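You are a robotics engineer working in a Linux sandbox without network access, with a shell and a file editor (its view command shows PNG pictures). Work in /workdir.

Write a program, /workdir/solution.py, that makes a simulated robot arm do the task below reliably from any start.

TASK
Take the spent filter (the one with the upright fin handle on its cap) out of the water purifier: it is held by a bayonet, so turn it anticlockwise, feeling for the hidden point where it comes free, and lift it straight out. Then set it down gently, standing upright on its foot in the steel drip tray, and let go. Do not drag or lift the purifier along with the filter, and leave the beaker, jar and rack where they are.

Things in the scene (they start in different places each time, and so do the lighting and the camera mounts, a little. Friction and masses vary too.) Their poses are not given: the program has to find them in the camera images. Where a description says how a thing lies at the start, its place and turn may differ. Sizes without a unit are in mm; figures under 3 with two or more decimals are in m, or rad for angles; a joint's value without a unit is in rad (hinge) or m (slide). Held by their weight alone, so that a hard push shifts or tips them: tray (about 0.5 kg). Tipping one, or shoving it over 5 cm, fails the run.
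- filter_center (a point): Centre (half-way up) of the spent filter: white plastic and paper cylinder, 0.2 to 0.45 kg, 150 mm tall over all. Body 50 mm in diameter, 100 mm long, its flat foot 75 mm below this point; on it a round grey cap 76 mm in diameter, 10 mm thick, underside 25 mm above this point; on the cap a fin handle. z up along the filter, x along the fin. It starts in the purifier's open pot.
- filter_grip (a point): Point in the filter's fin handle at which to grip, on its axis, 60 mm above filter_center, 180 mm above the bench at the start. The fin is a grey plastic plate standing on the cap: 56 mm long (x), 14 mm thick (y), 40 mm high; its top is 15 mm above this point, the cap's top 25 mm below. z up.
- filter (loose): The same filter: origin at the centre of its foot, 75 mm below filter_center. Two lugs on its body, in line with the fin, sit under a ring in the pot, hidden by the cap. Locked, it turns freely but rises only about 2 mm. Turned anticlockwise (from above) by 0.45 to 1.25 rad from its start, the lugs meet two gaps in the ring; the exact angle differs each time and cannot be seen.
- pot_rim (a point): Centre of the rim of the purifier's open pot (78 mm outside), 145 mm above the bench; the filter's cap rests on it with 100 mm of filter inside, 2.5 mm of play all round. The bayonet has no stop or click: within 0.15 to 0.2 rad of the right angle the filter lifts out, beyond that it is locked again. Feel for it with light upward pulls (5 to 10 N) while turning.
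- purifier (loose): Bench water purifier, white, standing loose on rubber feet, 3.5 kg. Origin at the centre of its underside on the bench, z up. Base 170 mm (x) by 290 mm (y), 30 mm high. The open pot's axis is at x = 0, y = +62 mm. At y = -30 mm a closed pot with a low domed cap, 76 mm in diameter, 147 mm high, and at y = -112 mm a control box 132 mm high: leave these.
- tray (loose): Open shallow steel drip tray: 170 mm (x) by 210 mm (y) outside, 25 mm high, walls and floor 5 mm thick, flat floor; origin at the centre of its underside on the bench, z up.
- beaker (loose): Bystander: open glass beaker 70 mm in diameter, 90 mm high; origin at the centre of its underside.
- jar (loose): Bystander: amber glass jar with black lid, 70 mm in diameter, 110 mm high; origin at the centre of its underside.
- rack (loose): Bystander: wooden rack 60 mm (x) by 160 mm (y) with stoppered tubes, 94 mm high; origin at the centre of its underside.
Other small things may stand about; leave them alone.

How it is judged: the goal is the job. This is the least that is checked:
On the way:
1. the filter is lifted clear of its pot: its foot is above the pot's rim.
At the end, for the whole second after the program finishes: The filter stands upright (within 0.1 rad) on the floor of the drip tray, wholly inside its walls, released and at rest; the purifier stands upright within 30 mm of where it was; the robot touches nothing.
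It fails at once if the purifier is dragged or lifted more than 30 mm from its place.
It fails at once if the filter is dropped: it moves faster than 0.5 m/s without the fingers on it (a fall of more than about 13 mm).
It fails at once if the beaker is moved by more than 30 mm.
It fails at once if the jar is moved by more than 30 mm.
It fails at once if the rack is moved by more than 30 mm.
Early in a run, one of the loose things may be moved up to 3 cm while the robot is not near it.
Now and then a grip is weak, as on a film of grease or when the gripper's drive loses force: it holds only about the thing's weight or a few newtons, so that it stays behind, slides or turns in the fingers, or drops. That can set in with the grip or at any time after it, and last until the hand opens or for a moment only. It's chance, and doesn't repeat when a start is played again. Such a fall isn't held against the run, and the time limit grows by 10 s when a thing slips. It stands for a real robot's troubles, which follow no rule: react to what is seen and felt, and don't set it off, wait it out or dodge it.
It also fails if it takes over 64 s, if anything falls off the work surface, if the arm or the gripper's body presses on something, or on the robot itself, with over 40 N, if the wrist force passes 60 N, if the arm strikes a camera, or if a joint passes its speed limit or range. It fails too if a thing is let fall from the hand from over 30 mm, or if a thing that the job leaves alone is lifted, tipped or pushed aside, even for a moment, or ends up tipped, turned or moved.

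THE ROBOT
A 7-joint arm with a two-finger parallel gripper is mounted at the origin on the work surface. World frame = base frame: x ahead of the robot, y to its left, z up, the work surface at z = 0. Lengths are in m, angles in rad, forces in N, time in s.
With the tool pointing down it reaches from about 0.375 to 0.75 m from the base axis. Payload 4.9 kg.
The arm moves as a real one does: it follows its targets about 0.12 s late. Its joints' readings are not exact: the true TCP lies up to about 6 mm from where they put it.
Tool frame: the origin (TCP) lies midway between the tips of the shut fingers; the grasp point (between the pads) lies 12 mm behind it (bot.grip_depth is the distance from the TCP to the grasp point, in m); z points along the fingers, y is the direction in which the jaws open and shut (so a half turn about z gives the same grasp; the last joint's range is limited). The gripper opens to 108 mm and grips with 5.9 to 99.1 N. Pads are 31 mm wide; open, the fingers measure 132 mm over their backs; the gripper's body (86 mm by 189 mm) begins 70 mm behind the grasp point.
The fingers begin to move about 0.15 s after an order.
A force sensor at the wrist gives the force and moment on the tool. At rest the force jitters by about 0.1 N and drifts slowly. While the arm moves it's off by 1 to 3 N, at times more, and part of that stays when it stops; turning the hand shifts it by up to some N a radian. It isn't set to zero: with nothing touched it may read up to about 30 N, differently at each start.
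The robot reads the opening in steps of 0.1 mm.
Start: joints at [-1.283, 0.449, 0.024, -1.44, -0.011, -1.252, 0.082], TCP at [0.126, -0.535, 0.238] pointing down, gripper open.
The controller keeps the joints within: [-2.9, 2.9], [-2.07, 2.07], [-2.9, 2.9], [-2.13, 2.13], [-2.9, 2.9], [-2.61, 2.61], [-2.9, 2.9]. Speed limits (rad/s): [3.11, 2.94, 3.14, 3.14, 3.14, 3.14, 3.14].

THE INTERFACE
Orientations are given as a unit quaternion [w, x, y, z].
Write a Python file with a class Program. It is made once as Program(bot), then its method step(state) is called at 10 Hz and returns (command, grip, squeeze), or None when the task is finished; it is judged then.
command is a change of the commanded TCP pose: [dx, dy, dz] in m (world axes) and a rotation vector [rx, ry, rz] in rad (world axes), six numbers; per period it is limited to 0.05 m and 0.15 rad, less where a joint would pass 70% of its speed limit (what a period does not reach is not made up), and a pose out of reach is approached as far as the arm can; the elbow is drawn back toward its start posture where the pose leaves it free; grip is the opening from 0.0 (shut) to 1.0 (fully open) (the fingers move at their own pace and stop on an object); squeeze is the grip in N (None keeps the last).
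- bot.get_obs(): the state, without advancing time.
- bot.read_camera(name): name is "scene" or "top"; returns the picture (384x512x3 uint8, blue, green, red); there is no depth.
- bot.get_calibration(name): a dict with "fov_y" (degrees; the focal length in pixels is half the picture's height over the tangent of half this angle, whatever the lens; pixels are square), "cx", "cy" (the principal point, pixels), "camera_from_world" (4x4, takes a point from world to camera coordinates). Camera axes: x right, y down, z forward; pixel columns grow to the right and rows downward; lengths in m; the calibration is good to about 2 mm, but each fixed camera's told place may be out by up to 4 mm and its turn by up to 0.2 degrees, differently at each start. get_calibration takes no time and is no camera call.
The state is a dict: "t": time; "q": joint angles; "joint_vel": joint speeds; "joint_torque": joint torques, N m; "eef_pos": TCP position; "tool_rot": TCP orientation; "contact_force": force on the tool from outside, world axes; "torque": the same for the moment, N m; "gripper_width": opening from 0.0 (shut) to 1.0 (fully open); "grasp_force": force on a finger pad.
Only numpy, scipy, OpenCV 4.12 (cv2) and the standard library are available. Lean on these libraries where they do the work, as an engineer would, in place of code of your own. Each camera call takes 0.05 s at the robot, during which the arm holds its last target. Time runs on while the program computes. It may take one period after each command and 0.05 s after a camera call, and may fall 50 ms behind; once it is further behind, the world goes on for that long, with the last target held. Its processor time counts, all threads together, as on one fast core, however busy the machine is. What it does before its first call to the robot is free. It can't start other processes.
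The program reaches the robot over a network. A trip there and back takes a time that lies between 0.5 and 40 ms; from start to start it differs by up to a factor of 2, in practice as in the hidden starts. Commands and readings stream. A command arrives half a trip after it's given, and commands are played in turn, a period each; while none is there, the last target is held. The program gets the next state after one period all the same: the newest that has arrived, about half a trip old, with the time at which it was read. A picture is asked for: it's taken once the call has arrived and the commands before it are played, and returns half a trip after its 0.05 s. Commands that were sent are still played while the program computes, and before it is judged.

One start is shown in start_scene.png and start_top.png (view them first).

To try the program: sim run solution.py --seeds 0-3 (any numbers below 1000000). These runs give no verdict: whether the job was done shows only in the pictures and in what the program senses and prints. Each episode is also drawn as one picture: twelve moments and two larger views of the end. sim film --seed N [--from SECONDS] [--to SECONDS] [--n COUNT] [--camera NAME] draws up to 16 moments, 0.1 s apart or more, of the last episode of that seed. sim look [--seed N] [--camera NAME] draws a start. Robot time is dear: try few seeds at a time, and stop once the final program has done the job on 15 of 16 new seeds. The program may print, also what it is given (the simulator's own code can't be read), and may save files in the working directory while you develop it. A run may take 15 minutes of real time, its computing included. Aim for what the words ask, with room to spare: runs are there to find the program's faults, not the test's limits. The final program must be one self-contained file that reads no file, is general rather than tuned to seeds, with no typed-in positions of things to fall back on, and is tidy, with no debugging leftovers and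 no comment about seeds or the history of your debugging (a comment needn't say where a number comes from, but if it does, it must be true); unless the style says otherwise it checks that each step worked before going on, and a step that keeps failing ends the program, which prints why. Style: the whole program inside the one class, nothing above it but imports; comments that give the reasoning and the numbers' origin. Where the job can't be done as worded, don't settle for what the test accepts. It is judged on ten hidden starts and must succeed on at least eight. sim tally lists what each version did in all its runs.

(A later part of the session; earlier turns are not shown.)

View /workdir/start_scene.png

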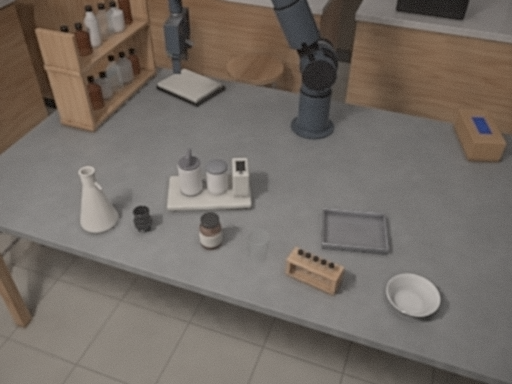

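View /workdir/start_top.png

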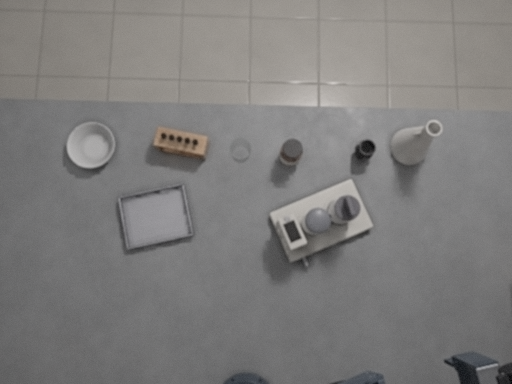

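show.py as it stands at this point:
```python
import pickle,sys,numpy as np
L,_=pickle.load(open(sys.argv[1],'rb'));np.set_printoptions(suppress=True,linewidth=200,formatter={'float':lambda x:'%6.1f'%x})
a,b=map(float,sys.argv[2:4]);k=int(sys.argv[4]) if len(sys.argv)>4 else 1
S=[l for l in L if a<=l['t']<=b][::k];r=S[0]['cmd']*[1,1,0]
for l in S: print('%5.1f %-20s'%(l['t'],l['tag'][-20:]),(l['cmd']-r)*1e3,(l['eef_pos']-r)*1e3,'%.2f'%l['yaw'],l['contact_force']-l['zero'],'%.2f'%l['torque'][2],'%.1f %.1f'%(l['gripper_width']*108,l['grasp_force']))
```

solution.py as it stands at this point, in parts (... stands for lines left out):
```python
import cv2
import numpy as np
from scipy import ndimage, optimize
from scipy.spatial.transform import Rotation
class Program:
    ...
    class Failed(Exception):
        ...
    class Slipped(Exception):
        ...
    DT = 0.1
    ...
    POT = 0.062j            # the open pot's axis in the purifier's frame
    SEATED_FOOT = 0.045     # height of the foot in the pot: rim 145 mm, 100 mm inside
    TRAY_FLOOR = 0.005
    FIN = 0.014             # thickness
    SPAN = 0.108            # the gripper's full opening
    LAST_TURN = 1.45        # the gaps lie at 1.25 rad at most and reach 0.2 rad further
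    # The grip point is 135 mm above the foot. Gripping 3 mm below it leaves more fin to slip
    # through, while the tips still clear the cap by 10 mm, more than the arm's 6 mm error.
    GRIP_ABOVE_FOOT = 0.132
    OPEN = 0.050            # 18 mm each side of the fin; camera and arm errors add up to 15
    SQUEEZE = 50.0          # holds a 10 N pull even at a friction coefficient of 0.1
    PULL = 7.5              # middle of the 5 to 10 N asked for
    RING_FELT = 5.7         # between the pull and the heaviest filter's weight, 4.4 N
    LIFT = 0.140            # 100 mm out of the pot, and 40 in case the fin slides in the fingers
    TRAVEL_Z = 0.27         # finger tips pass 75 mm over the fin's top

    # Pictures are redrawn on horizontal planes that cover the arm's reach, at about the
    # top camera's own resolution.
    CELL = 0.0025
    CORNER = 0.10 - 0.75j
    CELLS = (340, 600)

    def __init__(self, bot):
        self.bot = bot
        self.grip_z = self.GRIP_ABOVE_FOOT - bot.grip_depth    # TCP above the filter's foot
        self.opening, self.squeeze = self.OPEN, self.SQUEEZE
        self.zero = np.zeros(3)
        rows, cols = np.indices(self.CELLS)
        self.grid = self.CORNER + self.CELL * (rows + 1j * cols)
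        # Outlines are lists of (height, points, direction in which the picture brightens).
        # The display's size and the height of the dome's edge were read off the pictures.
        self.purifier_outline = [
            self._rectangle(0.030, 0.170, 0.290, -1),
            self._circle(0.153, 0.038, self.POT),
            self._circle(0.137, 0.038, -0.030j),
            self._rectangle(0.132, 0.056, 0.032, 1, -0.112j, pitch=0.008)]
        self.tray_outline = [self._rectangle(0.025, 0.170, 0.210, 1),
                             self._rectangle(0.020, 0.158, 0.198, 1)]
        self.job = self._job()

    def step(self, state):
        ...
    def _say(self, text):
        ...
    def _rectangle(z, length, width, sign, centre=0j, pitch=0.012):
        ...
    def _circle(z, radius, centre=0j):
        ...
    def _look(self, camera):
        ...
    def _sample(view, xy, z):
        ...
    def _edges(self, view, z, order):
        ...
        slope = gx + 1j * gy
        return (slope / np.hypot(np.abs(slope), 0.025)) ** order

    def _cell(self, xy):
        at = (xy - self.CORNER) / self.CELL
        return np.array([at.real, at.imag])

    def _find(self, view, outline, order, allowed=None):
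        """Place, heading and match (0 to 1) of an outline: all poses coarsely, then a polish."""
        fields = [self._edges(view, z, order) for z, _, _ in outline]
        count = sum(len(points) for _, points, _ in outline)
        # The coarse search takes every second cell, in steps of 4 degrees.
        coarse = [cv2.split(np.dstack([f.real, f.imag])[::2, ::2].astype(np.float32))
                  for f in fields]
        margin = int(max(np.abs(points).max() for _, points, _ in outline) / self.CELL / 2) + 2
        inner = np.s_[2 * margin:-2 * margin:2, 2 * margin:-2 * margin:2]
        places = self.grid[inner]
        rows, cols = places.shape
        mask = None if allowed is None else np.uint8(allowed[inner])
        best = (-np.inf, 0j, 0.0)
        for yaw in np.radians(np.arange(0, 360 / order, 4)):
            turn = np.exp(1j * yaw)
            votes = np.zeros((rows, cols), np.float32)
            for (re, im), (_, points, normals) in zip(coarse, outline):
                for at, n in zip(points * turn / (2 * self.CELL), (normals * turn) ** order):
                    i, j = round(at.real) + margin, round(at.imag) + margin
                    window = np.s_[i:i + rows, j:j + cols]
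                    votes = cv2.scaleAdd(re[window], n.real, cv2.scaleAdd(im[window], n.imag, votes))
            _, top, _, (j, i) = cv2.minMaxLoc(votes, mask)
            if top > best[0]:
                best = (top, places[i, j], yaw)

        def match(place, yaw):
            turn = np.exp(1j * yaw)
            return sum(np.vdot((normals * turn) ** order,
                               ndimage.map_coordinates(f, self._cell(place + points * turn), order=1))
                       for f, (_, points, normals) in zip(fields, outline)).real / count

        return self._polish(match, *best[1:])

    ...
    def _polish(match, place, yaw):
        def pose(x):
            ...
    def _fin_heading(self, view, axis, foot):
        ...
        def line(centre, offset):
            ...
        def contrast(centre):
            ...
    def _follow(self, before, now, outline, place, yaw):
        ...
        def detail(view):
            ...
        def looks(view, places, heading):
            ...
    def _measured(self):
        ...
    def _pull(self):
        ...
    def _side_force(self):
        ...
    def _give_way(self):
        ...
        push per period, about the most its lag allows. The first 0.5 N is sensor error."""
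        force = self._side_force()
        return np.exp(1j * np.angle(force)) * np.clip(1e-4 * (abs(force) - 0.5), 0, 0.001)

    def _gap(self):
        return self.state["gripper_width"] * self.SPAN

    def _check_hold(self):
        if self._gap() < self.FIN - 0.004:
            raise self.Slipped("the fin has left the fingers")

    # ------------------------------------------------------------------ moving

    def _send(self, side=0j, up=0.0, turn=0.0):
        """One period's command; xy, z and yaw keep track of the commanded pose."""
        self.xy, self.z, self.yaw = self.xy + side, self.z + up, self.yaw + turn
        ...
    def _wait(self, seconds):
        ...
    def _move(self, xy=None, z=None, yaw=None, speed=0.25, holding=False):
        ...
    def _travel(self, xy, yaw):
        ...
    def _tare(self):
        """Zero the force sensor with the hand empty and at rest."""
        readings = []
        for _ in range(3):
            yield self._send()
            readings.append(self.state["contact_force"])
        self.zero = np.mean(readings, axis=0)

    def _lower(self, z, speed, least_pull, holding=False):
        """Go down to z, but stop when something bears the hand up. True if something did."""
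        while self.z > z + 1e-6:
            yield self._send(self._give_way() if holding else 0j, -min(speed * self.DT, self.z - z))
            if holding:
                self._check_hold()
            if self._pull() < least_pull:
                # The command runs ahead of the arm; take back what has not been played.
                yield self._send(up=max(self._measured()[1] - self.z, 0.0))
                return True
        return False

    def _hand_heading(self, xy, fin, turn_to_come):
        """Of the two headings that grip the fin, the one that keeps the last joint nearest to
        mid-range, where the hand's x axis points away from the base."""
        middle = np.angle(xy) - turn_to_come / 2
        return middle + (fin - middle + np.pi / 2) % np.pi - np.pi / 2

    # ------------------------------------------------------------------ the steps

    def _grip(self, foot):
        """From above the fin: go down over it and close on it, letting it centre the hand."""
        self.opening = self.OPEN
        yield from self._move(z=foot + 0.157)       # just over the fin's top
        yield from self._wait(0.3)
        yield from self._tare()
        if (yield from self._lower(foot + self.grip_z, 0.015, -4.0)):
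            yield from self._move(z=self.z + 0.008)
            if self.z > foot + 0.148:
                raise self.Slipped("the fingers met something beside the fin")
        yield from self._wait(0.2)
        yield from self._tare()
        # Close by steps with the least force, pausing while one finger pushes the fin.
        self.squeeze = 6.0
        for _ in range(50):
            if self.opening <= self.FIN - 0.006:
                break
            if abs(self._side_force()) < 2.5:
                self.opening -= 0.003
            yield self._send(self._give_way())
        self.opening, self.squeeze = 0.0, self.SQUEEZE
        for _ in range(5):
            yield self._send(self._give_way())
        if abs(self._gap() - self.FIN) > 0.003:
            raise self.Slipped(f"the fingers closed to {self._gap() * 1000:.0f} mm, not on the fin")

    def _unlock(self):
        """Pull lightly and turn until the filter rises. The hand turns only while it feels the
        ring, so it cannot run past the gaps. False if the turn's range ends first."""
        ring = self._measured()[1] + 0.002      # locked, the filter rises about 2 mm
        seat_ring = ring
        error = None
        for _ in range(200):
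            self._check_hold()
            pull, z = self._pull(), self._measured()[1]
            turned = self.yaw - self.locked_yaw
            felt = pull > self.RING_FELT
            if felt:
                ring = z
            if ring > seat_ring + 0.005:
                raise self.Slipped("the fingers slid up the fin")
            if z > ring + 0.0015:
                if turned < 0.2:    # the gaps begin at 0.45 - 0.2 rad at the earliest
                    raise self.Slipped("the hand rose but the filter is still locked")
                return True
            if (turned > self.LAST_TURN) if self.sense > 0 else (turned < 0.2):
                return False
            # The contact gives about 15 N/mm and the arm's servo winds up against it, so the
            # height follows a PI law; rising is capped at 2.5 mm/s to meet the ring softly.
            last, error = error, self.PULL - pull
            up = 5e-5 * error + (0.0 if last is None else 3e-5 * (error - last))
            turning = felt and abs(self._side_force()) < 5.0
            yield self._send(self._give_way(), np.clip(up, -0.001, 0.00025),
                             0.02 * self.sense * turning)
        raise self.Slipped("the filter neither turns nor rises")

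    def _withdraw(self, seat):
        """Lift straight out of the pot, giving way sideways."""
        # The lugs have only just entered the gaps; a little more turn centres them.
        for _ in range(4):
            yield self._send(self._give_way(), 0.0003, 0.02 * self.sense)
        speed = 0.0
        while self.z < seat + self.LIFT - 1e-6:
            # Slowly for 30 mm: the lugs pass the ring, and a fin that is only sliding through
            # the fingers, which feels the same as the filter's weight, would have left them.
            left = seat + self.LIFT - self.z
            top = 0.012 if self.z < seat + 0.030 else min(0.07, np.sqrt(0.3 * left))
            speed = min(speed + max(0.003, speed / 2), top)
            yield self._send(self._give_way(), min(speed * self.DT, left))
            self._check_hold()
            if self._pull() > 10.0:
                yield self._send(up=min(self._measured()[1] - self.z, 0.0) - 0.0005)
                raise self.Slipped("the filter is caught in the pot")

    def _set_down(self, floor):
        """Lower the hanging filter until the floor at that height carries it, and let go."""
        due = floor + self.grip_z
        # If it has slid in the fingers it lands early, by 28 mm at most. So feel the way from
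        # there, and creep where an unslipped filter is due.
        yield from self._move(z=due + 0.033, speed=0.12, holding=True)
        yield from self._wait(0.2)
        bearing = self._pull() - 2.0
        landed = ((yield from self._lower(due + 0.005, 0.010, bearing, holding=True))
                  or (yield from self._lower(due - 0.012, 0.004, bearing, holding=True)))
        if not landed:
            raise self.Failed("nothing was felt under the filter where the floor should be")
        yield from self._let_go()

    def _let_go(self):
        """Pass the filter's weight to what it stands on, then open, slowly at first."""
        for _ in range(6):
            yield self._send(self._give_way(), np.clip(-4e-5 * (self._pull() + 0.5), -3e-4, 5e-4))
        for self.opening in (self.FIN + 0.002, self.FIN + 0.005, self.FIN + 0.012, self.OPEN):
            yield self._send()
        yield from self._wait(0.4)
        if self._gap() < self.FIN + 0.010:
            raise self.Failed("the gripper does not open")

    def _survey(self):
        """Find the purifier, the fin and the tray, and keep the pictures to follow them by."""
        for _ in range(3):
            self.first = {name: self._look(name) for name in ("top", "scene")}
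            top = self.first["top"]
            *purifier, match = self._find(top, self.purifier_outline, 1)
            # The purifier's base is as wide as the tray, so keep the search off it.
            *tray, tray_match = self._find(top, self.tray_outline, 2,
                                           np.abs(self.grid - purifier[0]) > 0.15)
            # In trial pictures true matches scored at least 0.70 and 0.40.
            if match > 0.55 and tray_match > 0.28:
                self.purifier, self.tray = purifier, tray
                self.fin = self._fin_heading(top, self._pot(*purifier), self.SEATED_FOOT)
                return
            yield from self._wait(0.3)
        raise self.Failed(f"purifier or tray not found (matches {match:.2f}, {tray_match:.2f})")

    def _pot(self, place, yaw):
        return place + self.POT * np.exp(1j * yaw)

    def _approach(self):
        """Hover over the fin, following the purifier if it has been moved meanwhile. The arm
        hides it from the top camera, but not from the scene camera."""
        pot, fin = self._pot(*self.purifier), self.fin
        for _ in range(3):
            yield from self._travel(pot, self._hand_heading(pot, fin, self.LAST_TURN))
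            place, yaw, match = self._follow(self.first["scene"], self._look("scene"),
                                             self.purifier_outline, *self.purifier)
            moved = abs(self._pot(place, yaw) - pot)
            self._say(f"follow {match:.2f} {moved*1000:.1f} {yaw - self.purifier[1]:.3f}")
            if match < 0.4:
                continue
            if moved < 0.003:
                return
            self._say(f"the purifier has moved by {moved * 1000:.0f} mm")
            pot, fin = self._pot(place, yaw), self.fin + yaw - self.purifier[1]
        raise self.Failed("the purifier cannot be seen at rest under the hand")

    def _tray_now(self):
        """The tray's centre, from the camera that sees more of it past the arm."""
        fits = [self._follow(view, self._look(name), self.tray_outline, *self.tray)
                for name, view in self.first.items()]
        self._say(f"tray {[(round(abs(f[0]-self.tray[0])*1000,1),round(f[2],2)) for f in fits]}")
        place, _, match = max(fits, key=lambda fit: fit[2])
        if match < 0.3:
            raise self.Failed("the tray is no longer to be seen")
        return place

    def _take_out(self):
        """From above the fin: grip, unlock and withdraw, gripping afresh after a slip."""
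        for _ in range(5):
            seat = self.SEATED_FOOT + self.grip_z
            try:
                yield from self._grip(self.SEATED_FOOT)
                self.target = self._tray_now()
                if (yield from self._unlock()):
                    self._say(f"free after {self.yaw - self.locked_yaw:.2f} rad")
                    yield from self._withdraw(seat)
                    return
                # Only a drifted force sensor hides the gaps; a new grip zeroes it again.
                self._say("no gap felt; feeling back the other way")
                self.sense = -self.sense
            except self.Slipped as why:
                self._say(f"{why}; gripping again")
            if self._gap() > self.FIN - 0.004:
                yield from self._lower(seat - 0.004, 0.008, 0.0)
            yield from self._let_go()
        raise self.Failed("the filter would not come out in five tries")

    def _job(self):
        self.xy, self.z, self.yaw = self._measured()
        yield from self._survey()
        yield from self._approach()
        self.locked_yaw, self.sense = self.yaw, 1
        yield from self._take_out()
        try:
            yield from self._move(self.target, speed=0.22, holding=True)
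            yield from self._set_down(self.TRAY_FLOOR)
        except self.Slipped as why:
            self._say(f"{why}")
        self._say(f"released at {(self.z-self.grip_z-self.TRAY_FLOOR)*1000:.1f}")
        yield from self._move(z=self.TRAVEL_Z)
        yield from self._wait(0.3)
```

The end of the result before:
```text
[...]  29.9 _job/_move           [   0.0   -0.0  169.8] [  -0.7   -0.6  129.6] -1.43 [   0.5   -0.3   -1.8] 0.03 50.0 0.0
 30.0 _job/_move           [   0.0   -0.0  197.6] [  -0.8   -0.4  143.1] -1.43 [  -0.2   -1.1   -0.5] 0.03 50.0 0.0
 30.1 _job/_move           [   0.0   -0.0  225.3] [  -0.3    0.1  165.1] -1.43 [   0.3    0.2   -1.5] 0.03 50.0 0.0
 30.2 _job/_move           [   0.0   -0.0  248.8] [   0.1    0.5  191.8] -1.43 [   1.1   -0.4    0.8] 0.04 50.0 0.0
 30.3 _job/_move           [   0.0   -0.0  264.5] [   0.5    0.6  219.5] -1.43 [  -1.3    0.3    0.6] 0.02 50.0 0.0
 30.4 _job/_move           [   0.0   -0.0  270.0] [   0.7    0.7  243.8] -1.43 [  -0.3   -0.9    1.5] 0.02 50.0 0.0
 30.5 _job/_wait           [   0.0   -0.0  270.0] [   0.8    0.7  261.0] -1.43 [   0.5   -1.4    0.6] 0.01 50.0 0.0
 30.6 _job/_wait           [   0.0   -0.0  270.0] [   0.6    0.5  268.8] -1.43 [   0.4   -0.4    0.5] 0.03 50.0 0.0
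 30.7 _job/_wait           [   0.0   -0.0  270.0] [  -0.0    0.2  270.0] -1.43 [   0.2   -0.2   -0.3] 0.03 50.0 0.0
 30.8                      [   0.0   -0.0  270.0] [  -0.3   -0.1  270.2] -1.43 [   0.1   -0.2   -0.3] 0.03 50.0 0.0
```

```bash
cd /workdir; sim run dev.py --seeds 4-11 | grep -v drawn | sed 's/np.float64//g; s/(forces.*limit)//'
```

```text
seed 4: ran (34.67 s, 0.57 s of it while the program computed)
  peaks : {'wrist_N': 10.06, 'joint_speed': 0.23}
  printed:
    logs/r37467.pkl
      5.0 s  follow 0.94 0.7 0.003
     11.3 s  tray [((20.1), (0.76)), ((21.0), (0.89))]
     18.3 s  free after 0.88 rad
     32.3 s  released at 1.4
seed 5: ran (32.33 s, 0.32 s of it while the program computed)
  peaks : {'wrist_N': 11.51, 'joint_speed': 0.21}
  printed:
    logs/r95027.pkl
      2.9 s  follow 1.00 0.0 0.000
      9.2 s  tray [((28.5), (0.92)), ((28.0), (0.91))]
     16.2 s  free after 0.96 rad
     29.9 s  released at 0.8
seed 6: ran (34.06 s, 0.42 s of it while the program computed)
  peaks : {'wrist_N': 13.33, 'joint_speed': 0.27}
  printed:
    logs/r22347.pkl
      3.9 s  follow 0.97 0.4 -0.000
     10.2 s  tray [((23.6), (0.78)), ((23.5), (0.87))]
     17.9 s  free after 1.08 rad
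     31.6 s  released at 0.3
seed 7: ran (31.26 s, 0.35 s of it while the program computed)
  peaks : {'wrist_N': 10.46, 'joint_speed': 0.24}
  printed:
    logs/r41922.pkl
      2.7 s  follow 1.00 0.0 0.000
      9.0 s  tray [((15.9), (0.96)), ((15.5), (0.95))]
     14.4 s  free after 0.68 rad
     28.9 s  released at 0.5
seed 8: ran (31.56 s, 0.55 s of it while the program computed)
  peaks : {'wrist_N': 10.5, 'joint_speed': 0.23}
  printed:
    logs/r72071.pkl
      4.1 s  follow 0.94 0.4 0.002
     10.4 s  tray [((15.4), (0.85)), ((15.9), (0.91))]
     15.6 s  free after 0.54 rad
     29.1 s  released at 0.4
seed 9: ran (33.39 s, 0.38 s of it while the program computed)
  peaks : {'wrist_N': 12.75, 'joint_speed': 0.21}
  printed:
    logs/r51563.pkl
      3.2 s  follow 0.98 0.3 -0.000
      9.4 s  tray [((20.1), (0.96)), ((19.8), (0.97))]
     17.4 s  free after 1.02 rad
     31.0 s  released at -0.1
seed 10: ran (33.87 s, 0.47 s of it while the program computed)
  peaks : {'wrist_N': 14.17, 'joint_speed': 0.3}
  printed:
    logs/r18051.pkl
      3.8 s  follow 1.00 0.0 0.000
     10.6 s  tray [((20.5), (0.59)), ((20.8), (0.84))]
     17.4 s  free after 0.82 rad
     31.5 s  released at 0.2
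seed 11: ran (30.99 s, 0.3 s of it while the program computed)
  peaks : {'wrist_N': 12.11, 'joint_speed': 0.22}
  printed:
    logs/r61300.pkl
      3.7 s  follow 0.86 0.7 0.002
     10.0 s  tray [((27.4), (0.71)), ((26.8), (0.87))]
     15.4 s  free after 0.60 rad
     28.6 s  released at 0.5
8 run
```

```bash
cd /workdir; cat > scan.py <<'E'
import pickle,glob,numpy as np,sys
for f in sys.argv[1:] or sorted(glob.glob('logs/r*.pkl')):
    L,P=pickle.load(open(f,'rb'))
    H=[l for l in L if any(k in l['tag'] for k in('_unlock','_withdraw','_set_down/_lower','_set_down/_move'))]
    g=np.array([l['grasp_force'] for l in H]);U=[l for l in L if '_unlock' in l['tag']]
    F=lambda S:np.array([l['contact_force']-l['zero'] for l in S])
    W=[l for l in L if '_withdraw' in l['tag']];G=[l for l in L if l['tag'].endswith('_grip')];D=[l for l in L if '_set_down/_l' in l['tag']]
    if not(W and D):print(f,'partial');continue
    print(f,'grasp %.1f..%.1f'%(g.min(),g.max()),'grip side %.1f fz %.1f'%(np.hypot(*F(G)[:,:2].T).max(),F(G)[:,2].max()),'unlock pull %.1f side %.1f'%(-F(U)[:,2].min(),np.hypot(*F(U)[:,:2].T).max()),'withdraw pull %.1f/%.1f side %.1f'%(-np.median(F(W)[:,2]),-F(W)[:,2].min(),np.hypot(*F(W)[:,:2].T).max()),'land %.1f'%F(D)[:,2].max(),'shift %.1f'%(1e3*np.linalg.norm((W[-1]['cmd']-G[0]['cmd'])[:2])))
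E
python3 scan.py; sim film --seed 5 --from 0 --to 7.5 --n 16 --camera top
```

```text
logs/r18051.pkl grasp 50.0..50.0 grip side 5.2 fz 3.3 unlock pull 14.8 side 1.8 withdraw pull 3.0/4.2 side 1.1 land 5.4 shift 2.4
logs/r22347.pkl grasp 49.9..49.9 grip side 0.7 fz 3.1 unlock pull 13.5 side 3.1 withdraw pull 2.5/3.2 side 1.3 land 4.3 shift 1.1
logs/r24177.pkl grasp 50.0..50.0 grip side 10.9 fz 9.1 unlock pull 9.8 side 3.4 withdraw pull 4.4/4.9 side 1.0 land 3.2 shift 6.2
logs/r24502.pkl grasp 50.0..50.0 grip side 8.7 fz 11.8 unlock pull 12.0 side 0.9 withdraw pull 3.5/4.2 side 1.0 land 1.1 shift 2.5
logs/r37467.pkl grasp 50.0..50.0 grip side 0.6 fz 0.8 unlock pull 10.4 side 1.2 withdraw pull 3.5/4.2 side 1.3 land 3.6 shift 0.6
logs/r41922.pkl grasp 50.0..50.0 grip side 0.9 fz 0.3 unlock pull 11.1 side 2.4 withdraw pull 3.6/4.7 side 1.2 land 5.1 shift 2.8
logs/r44412.pkl grasp 50.0..50.0 grip side 5.9 fz 6.4 unlock pull 11.4 side 1.7 withdraw pull 3.6/4.1 side 0.9 land 0.7 shift 3.9
logs/r51563.pkl grasp 50.0..50.0 grip side 1.1 fz 0.2 unlock pull 13.5 side 4.3 withdraw pull 3.6/4.2 side 1.2 land 1.4 shift 7.0
logs/r61300.pkl grasp 50.0..50.0 grip side 0.7 fz 1.3 unlock pull 12.2 side 1.8 withdraw pull 2.8/3.3 side 1.1 land 4.7 shift 0.4
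logs/r72071.pkl grasp 50.0..50.0 grip side 3.3 fz 1.6 unlock pull 10.6 side 1.7 withdraw pull 3.0/3.7 side 1.2 land 3.4 shift 1.9
logs/r95027.pkl grasp 50.0..50.0 grip side 0.4 fz 0.3 unlock pull 12.1 side 1.5 withdraw pull 2.6/3.5 side 1.1 land 4.2 shift 0.3
logs/r96799.pkl grasp 50.0..50.0 grip side 11.6 fz 9.2 unlock pull 13.8 side 2.6 withdraw pull 3.0/3.7 side 1.8 land 4.6 shift 8.0
picture: /workdir/pics/part_0_5.png
```

View /workdir/pics/part_0_5.png

```bash
cd /workdir; python3 show.py logs/r18051.pkl 10.5 15.5; python3 show.py logs/r51563.pkl 9.5 17.5 2
```

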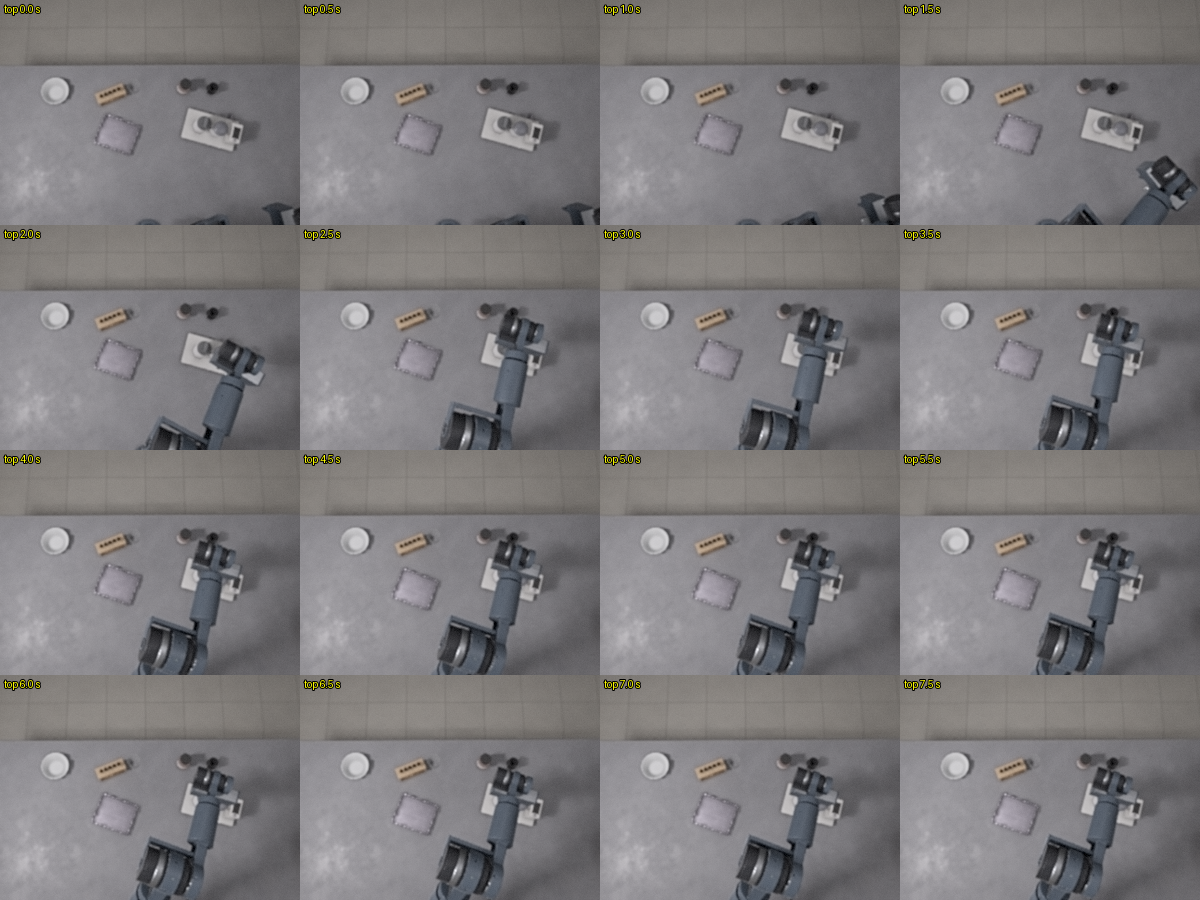

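```text
 10.5 _take_out/_grip      [   0.0    0.0  165.5] [   0.4   -0.0  166.1] -1.12 [   1.1    0.3    1.1] -0.38 13.9 50.0
 10.6 _take_out/_unlock    [   0.0    0.0  165.8] [   0.3   -0.0  166.2] -1.12 [   0.9    0.3   -0.1] -0.39 13.9 50.0
 11.1 _take_out/_unlock    [   0.1    0.1  166.0] [   0.2   -0.1  166.1] -1.12 [   1.4    1.0    2.2] -0.39 13.9 50.0
 11.2 _take_out/_unlock    [   0.2    0.1  166.2] [  -0.1   -0.3  166.1] -1.12 [   0.9    0.5    0.3] -0.38 13.9 50.0
 11.3 _take_out/_unlock    [   0.2    0.1  166.4] [  -0.4   -0.3  166.1] -1.12 [   0.1    0.2   -2.5] -0.39 13.9 50.0
 11.4 _take_out/_unlock    [   0.2    0.1  166.6] [  -0.4   -0.3  166.3] -1.12 [   0.0   -0.0   -2.7] -0.39 13.9 50.0
 11.5 _take_out/_unlock    [   0.2    0.1  166.9] [  -0.1   -0.2  166.6] -1.12 [   0.1    0.3   -2.8] -0.39 13.9 50.0
 11.6 _take_out/_unlock    [   0.2    0.1  167.1] [  -0.0   -0.2  166.8] -1.12 [   0.1    0.1   -2.8] -0.38 13.9 50.0
 11.7 _take_out/_unlock    [   0.2    0.1  167.3] [   0.0   -0.1  167.1] -1.12 [   0.2    0.1   -2.8] -0.39 13.9 50.0
 11.8 _take_out/_unlock    [   0.2    0.1  167.6] [   0.1   -0.2  167.3] -1.12 [   0.1    0.1   -2.7] -0.39 13.9 50.0
 11.9 _take_out/_unlock    [   0.2    0.1  167.8] [   0.1   -0.2  167.5] -1.12 [   0.1    0.1   -2.6] -0.39 13.9 50.0
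 12.0 _take_out/_unlock    [   0.2    0.1  168.1] [   0.1   -0.1  167.7] -1.12 [   0.2    0.1   -2.8] -0.38 13.9 50.0
 12.1 _take_out/_unlock    [   0.2    0.1  168.3] [   0.1   -0.2  167.9] -1.12 [   0.1    0.2   -2.9] -0.40 13.9 50.0
 12.2 _take_out/_unlock    [   0.3    0.1  168.1] [   0.1   -0.1  168.1] -1.10 [   1.3    0.0   -8.1] -0.41 13.9 50.0
 12.3 _take_out/_unlock    [   0.4    0.1  167.8] [   0.0   -0.1  168.1] -1.08 [   1.7    0.1  -11.8] -0.48 13.9 50.0
 12.4 _take_out/_unlock    [   0.5    0.0  167.3] [  -0.1   -0.1  168.1] -1.06 [   1.4   -1.2  -14.8] -0.49 13.9 50.0
 12.5 _take_out/_unlock    [   0.5    0.0  167.2] [  -0.1    0.1  168.1] -1.04 [  -0.4   -0.6  -11.6] -0.45 13.9 50.0
 12.6 _take_out/_unlock    [   0.4    0.0  167.3] [   0.1    0.2  168.0] -1.02 [  -1.1    0.1   -8.6] -0.42 13.9 50.0
 12.7 _take_out/_unlock    [   0.4    0.0  167.3] [   0.4    0.1  168.0] -1.00 [  -0.2    0.1   -7.9] -0.43 13.9 50.0
 12.8 _take_out/_unlock    [   0.4    0.0  167.3] [   0.5   -0.0  168.0] -0.98 [  -0.0    0.2   -6.8] -0.41 13.9 50.0
 12.9 _take_out/_unlock    [   0.4    0.0  167.4] [   0.6   -0.1  168.0] -0.96 [   0.1   -0.1   -6.5] -0.40 13.9 50.0
 13.0 _take_out/_unlock    [   0.4    0.0  167.5] [   0.6   -0.1  168.0] -0.94 [   0.4    0.1   -5.9] -0.41 13.9 50.0
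 13.1 _take_out/_unlock    [   0.4    0.0  167.5] [   0.6   -0.2  168.0] -0.92 [   0.1    0.4   -6.4] -0.41 13.9 50.0
 13.2 _take_out/_unlock    [   0.4    0.0  167.5] [   0.6   -0.2  168.0] -0.90 [  -0.2    0.4   -6.8] -0.42 13.9 50.0
 13.3 _take_out/_unlock    [   0.4    0.0  167.6] [   0.5   -0.2  168.0] -0.88 [   0.5    0.2   -7.1] -0.41 13.9 50.0
 13.4 _take_out/_unlock    [   0.4    0.0  167.6] [   0.5   -0.2  168.0] -0.86 [  -0.0    0.1   -7.1] -0.42 13.9 50.0
 13.5 _take_out/_unlock    [   0.4    0.0  167.6] [   0.5   -0.2  168.0] -0.84 [   0.3   -0.2   -7.3] -0.42 13.9 50.0
 13.6 _take_out/_unlock    [   0.4    0.0  167.6] [   0.5   -0.2  168.0] -0.82 [   0.2    0.0   -7.6] -0.41 13.9 50.0
 13.7 _take_out/_unlock    [   0.4    0.0  167.5] [   0.5   -0.2  168.0] -0.80 [   0.1   -0.1   -7.7] -0.42 13.9 50.0
 13.8 _take_out/_unlock    [   0.4    0.0  167.5] [   0.4   -0.2  168.0] -0.78 [  -0.1   -0.1   -7.7] -0.41 13.9 50.0
 13.9 _take_out/_unlock    [   0.4    0.0  167.5] [   0.4   -0.2  168.0] -0.76 [   0.0   -0.2   -8.1] -0.39 13.9 50.0
 14.0 _take_out/_unlock    [   0.4    0.0  167.5] [   0.4   -0.2  168.0] -0.74 [  -0.2    0.0   -7.8] -0.40 13.9 50.0
 14.1 _take_out/_unlock    [   0.4    0.0  167.5] [   0.4   -0.2  168.0] -0.72 [  -0.4   -0.0   -7.4] -0.40 13.9 50.0
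 14.2 _take_out/_unlock    [   0.4    0.0  167.5] [   0.4   -0.2  168.0] -0.70 [  -0.0   -0.3   -7.4] -0.41 13.9 50.0
 14.3 _take_out/_unlock    [   0.4    0.0  167.5] [   0.4   -0.2  168.0] -0.68 [  -0.0    0.1   -7.5] -0.40 13.9 50.0
 14.4 _take_out/_unlock    [   0.4    0.0  167.5] [   0.3   -0.2  168.0] -0.66 [  -0.3    0.2   -7.1] -0.41 13.9 50.0
 14.5 _take_out/_unlock    [   0.4    0.0  167.5] [   0.4   -0.2  168.0] -0.64 [  -0.1   -0.4   -7.5] -0.38 13.9 50.0
 14.6 _take_out/_unlock    [   0.4    0.0  167.5] [   0.4   -0.2  168.0] -0.62 [  -0.2    0.2   -7.3] -0.39 13.9 50.0
 14.7 _take_out/_unlock    [   0.4    0.0  167.5] [   0.4   -0.2  168.0] -0.60 [  -0.1    0.1   -7.4] -0.39 13.9 50.0
 14.8 _take_out/_unlock    [   0.4    0.0  167.5] [   0.4   -0.2  168.0] -0.58 [   0.1    0.1   -7.4] -0.39 13.9 50.0
 14.9 _take_out/_unlock    [   0.4    0.0  167.5] [   0.4   -0.2  168.0] -0.56 [   0.4    0.1   -7.5] -0.38 13.9 50.0
 15.0 _take_out/_unlock    [   0.4    0.0  167.6] [   0.5   -0.2  168.1] -0.54 [   0.2    0.2   -7.1] -0.37 13.9 50.0
 15.1 _take_out/_unlock    [   0.4    0.0  167.6] [   0.5   -0.2  168.1] -0.52 [   0.2    0.2   -6.9] -0.37 13.9 50.0
 15.2 _take_out/_unlock    [   0.4    0.0  167.6] [   0.5   -0.2  168.1] -0.50 [   0.5    0.2   -7.3] -0.37 13.9 50.0
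 15.3 _take_out/_unlock    [   0.4    0.0  167.6] [   0.5   -0.2  168.1] -0.48 [  -0.3    0.6   -7.4] -0.36 13.9 50.0
 15.4 _take_out/_unlock    [   0.4    0.0  167.7] [   0.5   -0.1  168.1] -0.46 [   0.2    0.2   -6.7] -0.37 13.9 50.0
 15.5 _take_out/_unlock    [   0.4    0.0  167.8] [   0.5   -0.1  168.2] -0.44 [  -0.0    0.5   -6.2] -0.35 13.9 50.0
  9.9 _take_out/_unlock    [   0.0    0.0  166.0] [  -0.0   -0.3  166.0] -0.00 [   0.5   -0.1   -1.0] 0.09 13.9 50.0
 10.1 _take_out/_unlock    [   0.0    0.0  166.3] [  -0.4   -0.2  166.1] -0.00 [  -0.2    0.0   -3.7] 0.07 13.9 50.0
 10.3 _take_out/_unlock    [   0.0    0.0  166.7] [  -0.1   -0.2  166.6] -0.00 [  -0.1   -0.0   -3.5] 0.07 13.9 50.0
 10.5 _take_out/_unlock    [   0.0    0.0  167.1] [  -0.1   -0.2  166.9] -0.00 [  -0.0    0.1   -3.6] 0.07 13.9 50.0
 10.7 _take_out/_unlock    [   0.0    0.0  167.5] [  -0.1   -0.2  167.3] -0.00 [  -0.0   -0.1   -3.6] 0.08 13.9 50.0
 10.9 _take_out/_unlock    [   0.0    0.0  167.9] [  -0.1   -0.2  167.7] -0.00 [  -0.0   -0.0   -3.5] 0.07 13.9 50.0
 11.1 _take_out/_unlock    [   0.0    0.0  168.2] [  -0.1   -0.2  168.0] -0.00 [   0.1   -0.0   -5.0] 0.07 13.9 50.0
 11.3 _take_out/_unlock    [   0.1   -0.0  167.9] [  -0.2   -0.1  168.1] 0.04 [   1.0    0.0   -9.6] 0.02 13.9 50.0
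 11.5 _take_out/_unlock    [   0.0   -0.1  167.4] [  -0.1    0.3  168.1] 0.08 [  -0.1   -0.6  -11.1] 0.02 13.9 50.0
 11.7 _take_out/_unlock    [  -0.0   -0.1  167.3] [  -0.0    0.1  168.0] 0.12 [  -0.9    0.7   -9.3] 0.03 13.9 50.0
 11.9 _take_out/_unlock    [  -0.0   -0.0  167.3] [   0.1   -0.3  168.0] 0.16 [  -0.4    0.4   -6.9] 0.06 13.9 50.0
 12.1 _take_out/_unlock    [  -0.0   -0.0  167.5] [   0.1   -0.3  168.0] 0.20 [  -0.3    0.2   -6.5] 0.06 13.9 50.0
 12.3 _take_out/_unlock    [  -0.0   -0.0  167.6] [   0.0   -0.3  168.0] 0.24 [   0.3    0.2   -6.1] 0.04 13.9 50.0
 12.5 _take_out/_unlock    [  -0.0   -0.0  167.7] [   0.0   -0.2  168.0] 0.28 [  -0.6    0.5   -7.0] 0.05 13.9 50.0
 12.7 _take_out/_unlock    [  -0.1    0.0  167.7] [  -0.0   -0.1  168.0] 0.32 [  -0.2    0.8   -7.3] 0.04 13.9 50.0
 12.9 _take_out/_unlock    [  -0.1    0.2  167.7] [  -0.1    0.0  168.0] 0.36 [  -0.6    1.4   -7.4] 0.02 13.9 50.0
 13.1 _take_out/_unlock    [  -0.3    0.5  167.7] [  -0.3    0.2  168.0] 0.40 [  -1.2    2.6   -7.6] 0.01 13.9 50.0
 13.3 _take_out/_unlock    [  -0.4    0.8  167.6] [  -0.5    0.5  168.0] 0.44 [  -0.5    2.1   -8.3] -0.02 13.9 50.0
 13.5 _take_out/_unlock    [  -0.7    1.3  167.5] [  -0.7    0.8  168.0] 0.48 [  -1.3    3.5   -8.0] -0.03 13.9 50.0
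 13.7 _take_out/_unlock    [  -0.9    1.9  167.6] [  -0.8    1.2  168.0] 0.52 [  -1.2    3.2   -7.2] -0.03 13.9 50.0
 13.9 _take_out/_unlock    [  -1.1    2.4  167.6] [  -0.9    1.6  168.0] 0.56 [  -1.3    2.7   -7.3] -0.01 13.9 50.0
 14.1 _take_out/_unlock    [  -1.3    2.8  167.6] [  -1.1    2.0  168.0] 0.60 [  -1.5    2.5   -7.5] -0.01 13.9 50.0
 14.3 _take_out/_unlock    [  -1.5    3.0  167.5] [  -1.3    2.3  168.0] 0.64 [  -1.0    1.7   -8.4] -0.01 13.9 50.0
 14.5 _take_out/_unlock    [  -1.6    3.2  167.5] [  -1.4    2.6  168.0] 0.68 [  -0.8    1.2   -7.4] 0.00 13.9 50.0
 14.7 _take_out/_unlock    [  -1.6    3.3  167.5] [  -1.5    2.9  168.0] 0.72 [  -0.9    1.0   -7.0] 0.01 13.9 50.0
 14.9 _take_out/_unlock    [  -1.7    3.5  167.6] [  -1.6    3.1  168.0] 0.76 [  -0.8    1.2   -6.8] -0.00 13.9 50.0
 15.1 _take_out/_unlock    [  -1.8    3.7  167.6] [  -1.7    3.2  168.1] 0.80 [  -0.8    1.7   -7.9] -0.01 13.9 50.0
 15.3 _take_out/_unlock    [  -1.9    3.8  167.6] [  -1.8    3.4  168.1] 0.84 [  -0.2    1.1   -7.3] -0.02 13.9 50.0
 15.5 _take_out/_unlock    [  -2.0    4.1  167.7] [  -1.9    3.8  168.1] 0.88 [  -1.3    1.9   -6.2] -0.04 13.9 50.0
 15.7 _take_out/_unlock    [  -2.2    4.5  167.9] [  -2.0    4.1  168.1] 0.90 [  -1.2    3.2   -6.5] -0.06 13.9 50.0
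 15.9 _take_out/_unlock    [  -2.5    5.2  167.9] [  -2.2    4.2  168.2] 0.94 [  -1.0    3.3   -7.0] -0.07 13.9 50.0
 16.1 _take_out/_unlock    [  -2.5    5.8  167.9] [  -2.5    4.5  168.3] 0.98 [  -0.6    3.7   -7.4] -0.06 13.9 50.0
 16.3 _take_out/_unlock    [  -2.6    6.0  168.0] [  -2.6    4.9  168.5] 1.02 [  -0.6    0.9   -6.3] -0.02 13.9 50.0
 16.5 _take_out/_unlock    [  -2.7    6.0  168.3] [  -2.5    5.4  168.7] 1.02 [  -0.9    0.1   -4.5] -0.02 13.9 50.0
 16.7 _take_out/_unlock    [  -2.7    6.0  168.7] [  -2.6    5.6  169.0] 1.02 [  -0.7    0.2   -3.9] 0.04 13.9 50.0
 16.9 _take_out/_unlock    [  -2.8    6.0  169.1] [  -2.6    5.8  169.7] 1.02 [  -0.7   -0.0   -3.6] 0.05 13.9 50.0
 17.1 _take_out/_unlock    [  -2.8    6.0  169.5] [  -2.7    5.7  169.7] 1.02 [  -0.5   -0.1   -3.6] 0.05 13.9 50.0
 17.3 _take_out/_unlock    [  -2.8    6.0  169.9] [  -2.8    5.8  169.9] 1.02 [  -0.4   -0.2   -3.8] 0.03 13.9 50.0
 17.5 _take_out/_withdraw  [  -2.8    6.0  170.5] [  -2.8    5.7  170.3] 1.06 [  -0.5    0.0   -3.3] 0.03 13.9 50.0
```

```bash
cd /workdir; python3 - <<'E'
s=open('part2.py').read()
s=s[:s.index("    # ------------------------------------------------------------------ the steps")]
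s=s.replace('''    def _check_hold(self):
        if self._gap() < self.FIN - 0.004:
            raise self.Slipped("the fin has left the fingers")
''','''    def _holding(self):
        return self._gap() > self.FIN - 0.004

    def _check_hold(self, firm=False):
        if not self._holding():
            raise self.Slipped("the fin has left the fingers")
        if firm and self.state["grasp_force"] < self.SQUEEZE / 2:
            raise self.Slipped("the grip has lost its force")
''')
s=s.replace('''    def _lower(self, z, speed, least_pull, holding=False):
        """Go down to z, but stop when something bears the hand up. True if something did."""
''','''    def _lower(self, z, speed, holding=False):
        """Go down to z, but stop when something bears the hand up. True if something did.
        It takes a real push, since a filter that slips also takes its weight off the hand."""
''').replace('''            if self._pull() < least_pull:
                # The command runs ahead of the arm; take back what has not been played.
                yield self._send(up=max(self._measured()[1] - self.z, 0.0))
''','''            if self._pull() < -2.5:
                # The command runs about a quarter second ahead of the arm; take that back.
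                yield self._send(up=0.25 * speed)
''')
s+='''    # ------------------------------------------------------------------ the steps

    def _survey(self):
        """Find the purifier, the fin and the tray, and keep the pictures to follow them by."""
        for _ in range(3):
            self.first = {name: self._look(name) for name in ("top", "scene")}
            top = self.first["top"]
            *purifier, match = self._find(top, self.purifier_outline, 1)
            # The purifier's base is as wide as the tray, so keep the search off it. The tray's
            # steel may look lighter or darker than the bench, hence order 2.
            *tray, tray_match = self._find(top, self.tray_outline, 2,
                                           np.abs(self.grid - purifier[0]) > 0.15)
            # In trial pictures the true matches scored at least 0.70 and 0.40.
            if match > 0.55 and tray_match > 0.28:
                self.purifier, self.tray = purifier, tray
                return
            yield from self._wait(0.3)
        raise self.Failed(f"purifier or tray not found (matches {match:.2f}, {tray_match:.2f})")

    def _approach(self):
        """Hover over the fin, following the purifier if it has been moved meanwhile. The arm
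        hides it from the top camera, but not from the scene camera."""
        place, yaw = self.purifier
        pot = place + self.POT * np.exp(1j * yaw)
        fin_to_base = self._fin_heading(self.first["top"], pot, self.SEATED_FOOT) - yaw
        for _ in range(3):
            yield from self._travel(pot, self._hand_heading(pot, yaw + fin_to_base, self.LAST_TURN))
            yield from self._move(z=self.SEATED_FOOT + self.HOVER)
            *pose, match = self._follow(self.first["scene"], self._look("scene"),
                                        self.purifier_outline, *self.purifier)
            if match < 0.4:
                continue
            yaw = pose[1]
            last, pot = pot, pose[0] + self.POT * np.exp(1j * yaw)
            if abs(pot - last) < 0.003:
                return pot
            self._say(f"the purifier has moved by {abs(pot - last) * 1000:.0f} mm")
        raise self.Failed("the purifier cannot be seen at rest under the hand")

    def _tray_now(self):
        """The tray's place and heading, from the camera that sees more of it past the arm."""
        fits = [self._follow(view, self._look(name), self.tray_outline, *self.tray)
                for name, view in self.first.items()]
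        place, yaw, match = max(fits, key=lambda fit: fit[2])
        if match < 0.3:
            raise self.Failed("the tray is no longer to be seen")
        return place, yaw

    def _grip(self, foot):
        """Go down over the fin and close on it, letting it centre the hand."""
        yield from self._move(z=min(self.z, foot + self.HOVER))
        yield from self._tare()
        if (yield from self._lower(foot + self.grip_z, 0.015)):
            # Low down, that is the cap of a filter that stands higher than expected.
            yield from self._move(z=self.z + 0.007)
            if self.z > foot + 0.150:
                raise self.Failed("the fingers came down on something beside the fin")
        yield from self._tare()
        # Close by steps with the least force, pausing while one finger pushes the fin.
        self.squeeze = 6.0
        for _ in range(50):
            if self.opening <= self.FIN - 0.006:
                break
            if abs(self._side_force()) < 2.5:
                self.opening -= 0.003
            yield self._send(self._give_way())
        self.opening, self.squeeze = 0.0, self.SQUEEZE
        for _ in range(5):
            yield self._send(self._give_way())
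        if abs(self._gap() - self.FIN) > 0.003:
            raise self.Slipped(f"the fingers closed to {self._gap() * 1000:.0f} mm, not on the fin")

    def _unlock(self):
        """Pull lightly and turn until the filter rises. The hand turns only while it feels the
        ring, so it cannot run past the gaps. False if the turn's range ends first."""
        ring = lowest_ring = self._measured()[1] + 0.002    # locked, it rises about 2 mm
        met_ring, error = False, self.PULL
        for _ in range(200):
            self._check_hold(firm=True)
            pull, z = self._pull(), self._measured()[1]
            turned = self.yaw - self.locked_yaw
            felt = pull > self.RING_FELT
            if felt:
                ring = z
            if ring > lowest_ring + 0.005:
                raise self.Slipped("the fingers slid up the fin")
            if z > ring + 0.0012:
                if turned < 0.2:    # the gaps begin at 0.45 - 0.2 rad at the earliest
                    raise self.Slipped("the hand rose but the filter is still locked")
                # If they came off the ring just now, the lugs are at the gaps' near edge.
                for _ in range(4 if met_ring else 0):
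                    yield self._send(self._give_way(), 0.0003, 0.02 * self.sense)
                return True
            if (turned > self.LAST_TURN) if self.sense > 0 else (turned < 0.2):
                return False
            # The contact gives about 15 N/mm and the arm's servo winds up against it, so the
            # height follows a PI law. It rises at 1.5 mm/s at most, and on first meeting the
            # ring takes back the 0.3 mm by which the command leads the arm.
            last, error = error, self.PULL - pull
            up = np.clip(5e-5 * error + 3e-5 * (error - last), -0.001, 0.00015)
            if felt and not met_ring:
                met_ring, up = True, up - 0.0003
            turning = felt and abs(self._side_force()) < 5.0
            yield self._send(self._give_way(), up, 0.02 * self.sense * turning)
        raise self.Slipped("the filter neither turns nor rises")

    def _withdraw(self, seat):
        """Lift straight out of the pot, giving way sideways."""
        speed = 0.0
        while self.z < self.carry_z - 1e-6:
            # Slowly for 30 mm: the lugs pass the ring, and a fin that is only sliding through
            # the fingers, which feels the same as the filter's weight, would have left them.
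            left = self.carry_z - self.z
            top = 0.012 if self.z < seat + 0.030 else min(0.07, np.sqrt(0.3 * left))
            speed = min(speed + max(0.003, speed / 2), top)
            yield self._send(self._give_way(), min(speed * self.DT, left))
            in_pot = self.z < seat + self.GUIDED
            self._check_hold(firm=in_pot)
            if in_pot and self._pull() > 10.0:
                yield self._send(up=-0.3 * speed)
                raise self.Slipped("the filter is caught in the pot")

    def _take_out(self):
        """From above the fin: grip, unlock and withdraw. While the pot still guides the filter,
        a slip only means putting it back and gripping afresh."""
        seat = self.SEATED_FOOT + self.grip_z
        for _ in range(4):
            try:
                yield from self._grip(self.SEATED_FOOT)
                if (yield from self._unlock()):
                    self._say(f"the hand rises at a turn of {self.yaw - self.locked_yaw:.2f} rad")
                    self.target = self._tray_now()[0]
                    yield from self._withdraw(seat)
                    return
                # A drifted force sensor could hide the gaps; a new grip zeroes it again.
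                self._say("no gap felt; feeling back the other way")
                self.sense = -self.sense
            except self.Slipped as why:
                if self.z > seat + self.GUIDED:
                    raise
                self._say(f"{why}; gripping again")
            if self._holding() and self.z > seat + 0.035:
                yield from self._move(z=seat + 0.035, speed=0.06)
            if self._holding():
                yield from self._lower(seat - 0.004, 0.008)
            yield from self._let_go()
        raise self.Failed("the filter would not come out in four tries")

    def _set_down(self):
        """Lower the hanging filter until the tray's floor carries it, and let go."""
        due = self.TRAY_FLOOR + self.grip_z
        # If it has slid in the fingers it lands early, by 30 mm at most. So feel the way from
        # there, and creep where an unslipped filter is due.
        yield from self._move(z=due + 0.033, speed=0.12, holding=True)
        landed = ((yield from self._lower(due + 0.005, 0.010, holding=True))
                  or (yield from self._lower(due - 0.016, 0.004, holding=True)))
        if not landed:
            raise self.Failed("nothing was felt under the filter where the tray should be")
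        self._say("the filter has touched down")
        yield from self._let_go()

    def _let_go(self):
        """Ease to a light push, so that the filter stands by itself, then open, slowly at first."""
        for _ in range(6):
            if self._holding():
                yield self._send(self._give_way(), np.clip(-3e-5 * (self._pull() + 1), -2e-4, 5e-4))
        for self.opening in (self.FIN + 0.002, self.FIN + 0.005, self.FIN + 0.012):
            yield self._send()
        self.opening = self.OPEN
        for _ in range(15):
            yield self._send()
            if self._gap() > self.OPEN - 0.004:
                return
        raise self.Failed("the gripper does not open")

    def _find_filter(self, pot):
        """Swing the arm out of the top camera's way and look for the filter standing near where
        the hand last had it. Returns its axis, its foot's height and the fin's heading."""
        last = self.xy
        swing = -0.9 * np.copysign(1, last.imag)
        yield from self._travel(0.45 * np.exp(1j * (np.angle(last) + swing)), self.yaw + swing)
        top = self._look("top")
        self.debug_top = top
        if abs(last - pot) < 0.04:
            # In the pot the cap is a dark disc on white, where the empty pot has a white rim.
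            axis, _, match = self._find(top, [self._circle(0.153, 0.038)], 1,
                                        np.abs(self.grid - pot) < 0.008)
            self._say(f"pot match {match:.2f}")
            if match > 0.5:
                return axis, self.SEATED_FOOT, self._fin_heading(top, axis, self.SEATED_FOOT)
        cap = [self._circle(self.TRAY_FLOOR + 0.108, 0.038)]
        axis, _, match = self._find(top, cap, 2, np.abs(self.grid - last) < 0.10)
        before = self._find(self.first["top"], cap, 2, np.abs(self.grid - axis) < 0.006)[2]
        self._say(f"cap match {match:.2f} before {before:.2f} off {abs(axis-last)*1000:.0f}")
        self._look("scene")
        if match < 0.3 or before > match - 0.15:
            raise self.Failed("the filter is not to be seen standing; it has probably fallen over")
        return axis, self.TRAY_FLOOR, self._fin_heading(top, axis, self.TRAY_FLOOR)

    def _job(self):
        self.xy, self.z, self.yaw = self._measured()
        yield from self._survey()
        pot = yield from self._approach()
        self.locked_yaw, self.sense = self.yaw, 1
        foot = self.SEATED_FOOT
        for _ in range(3):
            try:
                if foot == self.SEATED_FOOT:
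                    yield from self._take_out()
                else:
                    yield from self._grip(foot)
                    yield from self._move(z=self.carry_z, speed=0.10, holding=True)
                yield from self._move(self.target, speed=0.22, holding=True)
                yield from self._set_down()
            except self.Slipped as why:
                self._say(f"{why}; looking for the filter")
                yield from self._let_go()
            turned = self.yaw - self.locked_yaw
            axis, foot, fin = yield from self._find_filter(pot)
            self.target, tray_yaw = self._tray_now()
            off = (axis - self.target) * np.exp(-1j * tray_yaw)
            # The inside is 160 by 200 mm; less the cap's radius and 8 mm for the cameras.
            if abs(off.real) < 0.034 and abs(off.imag) < 0.054:
                self._say(f"done: the filter stands {abs(off) * 1000:.0f} mm from the tray's centre")
                return
            yield from self._travel(axis, self._hand_heading(axis, fin, 0.0))
            self.locked_yaw = self.yaw - turned
        raise self.Failed("the filter did not reach the tray in three tries")
'''
s=s.replace('''        """Zero the force sensor with the hand empty and at rest."""
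        readings = []
''','''        """Zero the force sensor with the hand empty and at rest."""
        yield from self._wait(0.3)
        readings = []
''')
open('part2.py','w').write(s)
s=open('part1.py').read()
s=s.replace('''    LIFT = 0.140            # 100 mm out of the pot, and 40 in case the fin slides in the fingers
''','''    LIFT = 0.140            # 100 mm out of the pot, and 40 in case the fin slides in the fingers
    GUIDED = 0.090          # lifted less than this, a filter that slips falls back into its pot
    HOVER = 0.160           # finger tips above the foot: 10 mm over the fin's top
''').replace('''        self.opening, self.squeeze = self.OPEN''','''        self.carry_z = self.SEATED_FOOT + self.grip_z + self.LIFT
        self.opening, self.squeeze = self.OPEN''')
s=s.replace('''        for yaw in np.radians(np.arange(0, 360 / order, 4)):''','''        for yaw in np.radians(np.arange(0, 360 / order, 4)) if turns else [0.0]:''').replace("order, allowed=None):","order, allowed=None, turns=True):")
open('part1.py','w').write(s)
E
cat > mk.py <<'E'
import sys
# dev build; optional fault injection: list of python conditions, picked by run order hash
src=open('solution.py').read()+open('devtail.py').read()
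if len(sys.argv)>1:
    src+='''
_B2=Program
class Program(_B2):
    fault=None
    def step(s,st):
        r=super().step(st)
        if r is None: return r
        tag=s.log[-1]['tag'];rise=s.z-.1655;turned=s.yaw-getattr(s,'locked_yaw',s.yaw);n=sum(l['tag']==tag for l in s.log)
        if s.fault is None and (%s): s.fault=%s;print('INJECT',round(st['t'],1))
        if s.fault:
            s.fault-=1
            if s.opening>0.01: s.fault=0
            else:
                s.hide=True
                return r[0],%s/108,r[2]
        return r
'''%(sys.argv[1],sys.argv[2],sys.argv[3] if len(sys.argv)>3 else '14.6')
open('dev.py','w').write(src)
E
cat > run.sh <<'E'
sim run ${2:-dev.py} --seeds $1 | sed 's/np.float64//g; s/(forces.*limit)//' | grep -v printed:
E
cat part1.py part2.py > solution.py; python3 mk.py; rm logs/r*; sh run.sh 12-15; python3 scan.py
```

```text
seed 12: ran (35.32 s, 0.7 s of it while the program computed)
  peaks : {'wrist_N': 8.54, 'joint_speed': 0.38}
    logs/r8810.pkl
     16.4 s  the hand rises at a turn of 0.68 rad
     29.1 s  the filter has touched down
     33.3 s  cap match 0.85 before 0.25 off 4
     33.3 s  done: the filter stands 4 mm from the tray's centre
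seed 13: ran (34.91 s, 0.7 s of it while the program computed)
  peaks : {'wrist_N': 9.38, 'joint_speed': 0.2}
    logs/r78034.pkl
     16.8 s  the hand rises at a turn of 0.82 rad
     28.5 s  the filter has touched down
     32.9 s  cap match 0.77 before 0.06 off 7
     32.9 s  done: the filter stands 7 mm from the tray's centre
seed 14: ran (36.44 s, 0.71 s of it while the program computed)
  peaks : {'wrist_N': 8.8, 'joint_speed': 0.25}
    logs/r73454.pkl
     17.2 s  the hand rises at a turn of 0.94 rad
     29.9 s  the filter has touched down
     34.5 s  cap match 0.71 before 0.15 off 4
     34.5 s  done: the filter stands 4 mm from the tray's centre
seed 15: ran (45.43 s, 0.6 s of it while the program computed)
  peaks : {'wrist_N': 9.14, 'joint_speed': 0.23}
    logs/r48171.pkl
     13.6 s  the hand rose but the filter is still locked; gripping again
     27.1 s  the hand rises at a turn of 1.00 rad
     39.3 s  the filter has touched down
     43.5 s  cap match 0.83 before 0.01 off 1
     43.5 s  done: the filter stands 1 mm from the tray's centre
seed 12 drawn, picture: /workdir/pics/film_40_12.png
seed 13 drawn, picture: /workdir/pics/film_40_13.png
seed 14 drawn, picture: /workdir/pics/film_40_14.png
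seed 15 drawn, picture: /workdir/pics/film_40_15.png
4 run
logs/r48171.pkl grasp 33.7..50.0 grip side 1.1 fz 2.2 unlock pull 8.9 side 1.0 withdraw pull 3.0/3.4 side 0.9 land 7.0 shift 0.2
logs/r73454.pkl grasp 50.0..50.0 grip side 0.8 fz 0.2 unlock pull 9.3 side 1.8 withdraw pull 2.9/3.9 side 2.1 land 6.2 shift 0.5
logs/r78034.pkl grasp 50.0..50.0 grip side 0.5 fz 0.1 unlock pull 9.4 side 4.0 withdraw pull 2.6/3.0 side 1.0 land 7.3 shift 6.0
logs/r8810.pkl grasp 49.9..49.9 grip side 0.4 fz 3.8 unlock pull 8.9 side 1.4 withdraw pull 3.7/4.1 side 1.0 land 6.1 shift 0.3
```

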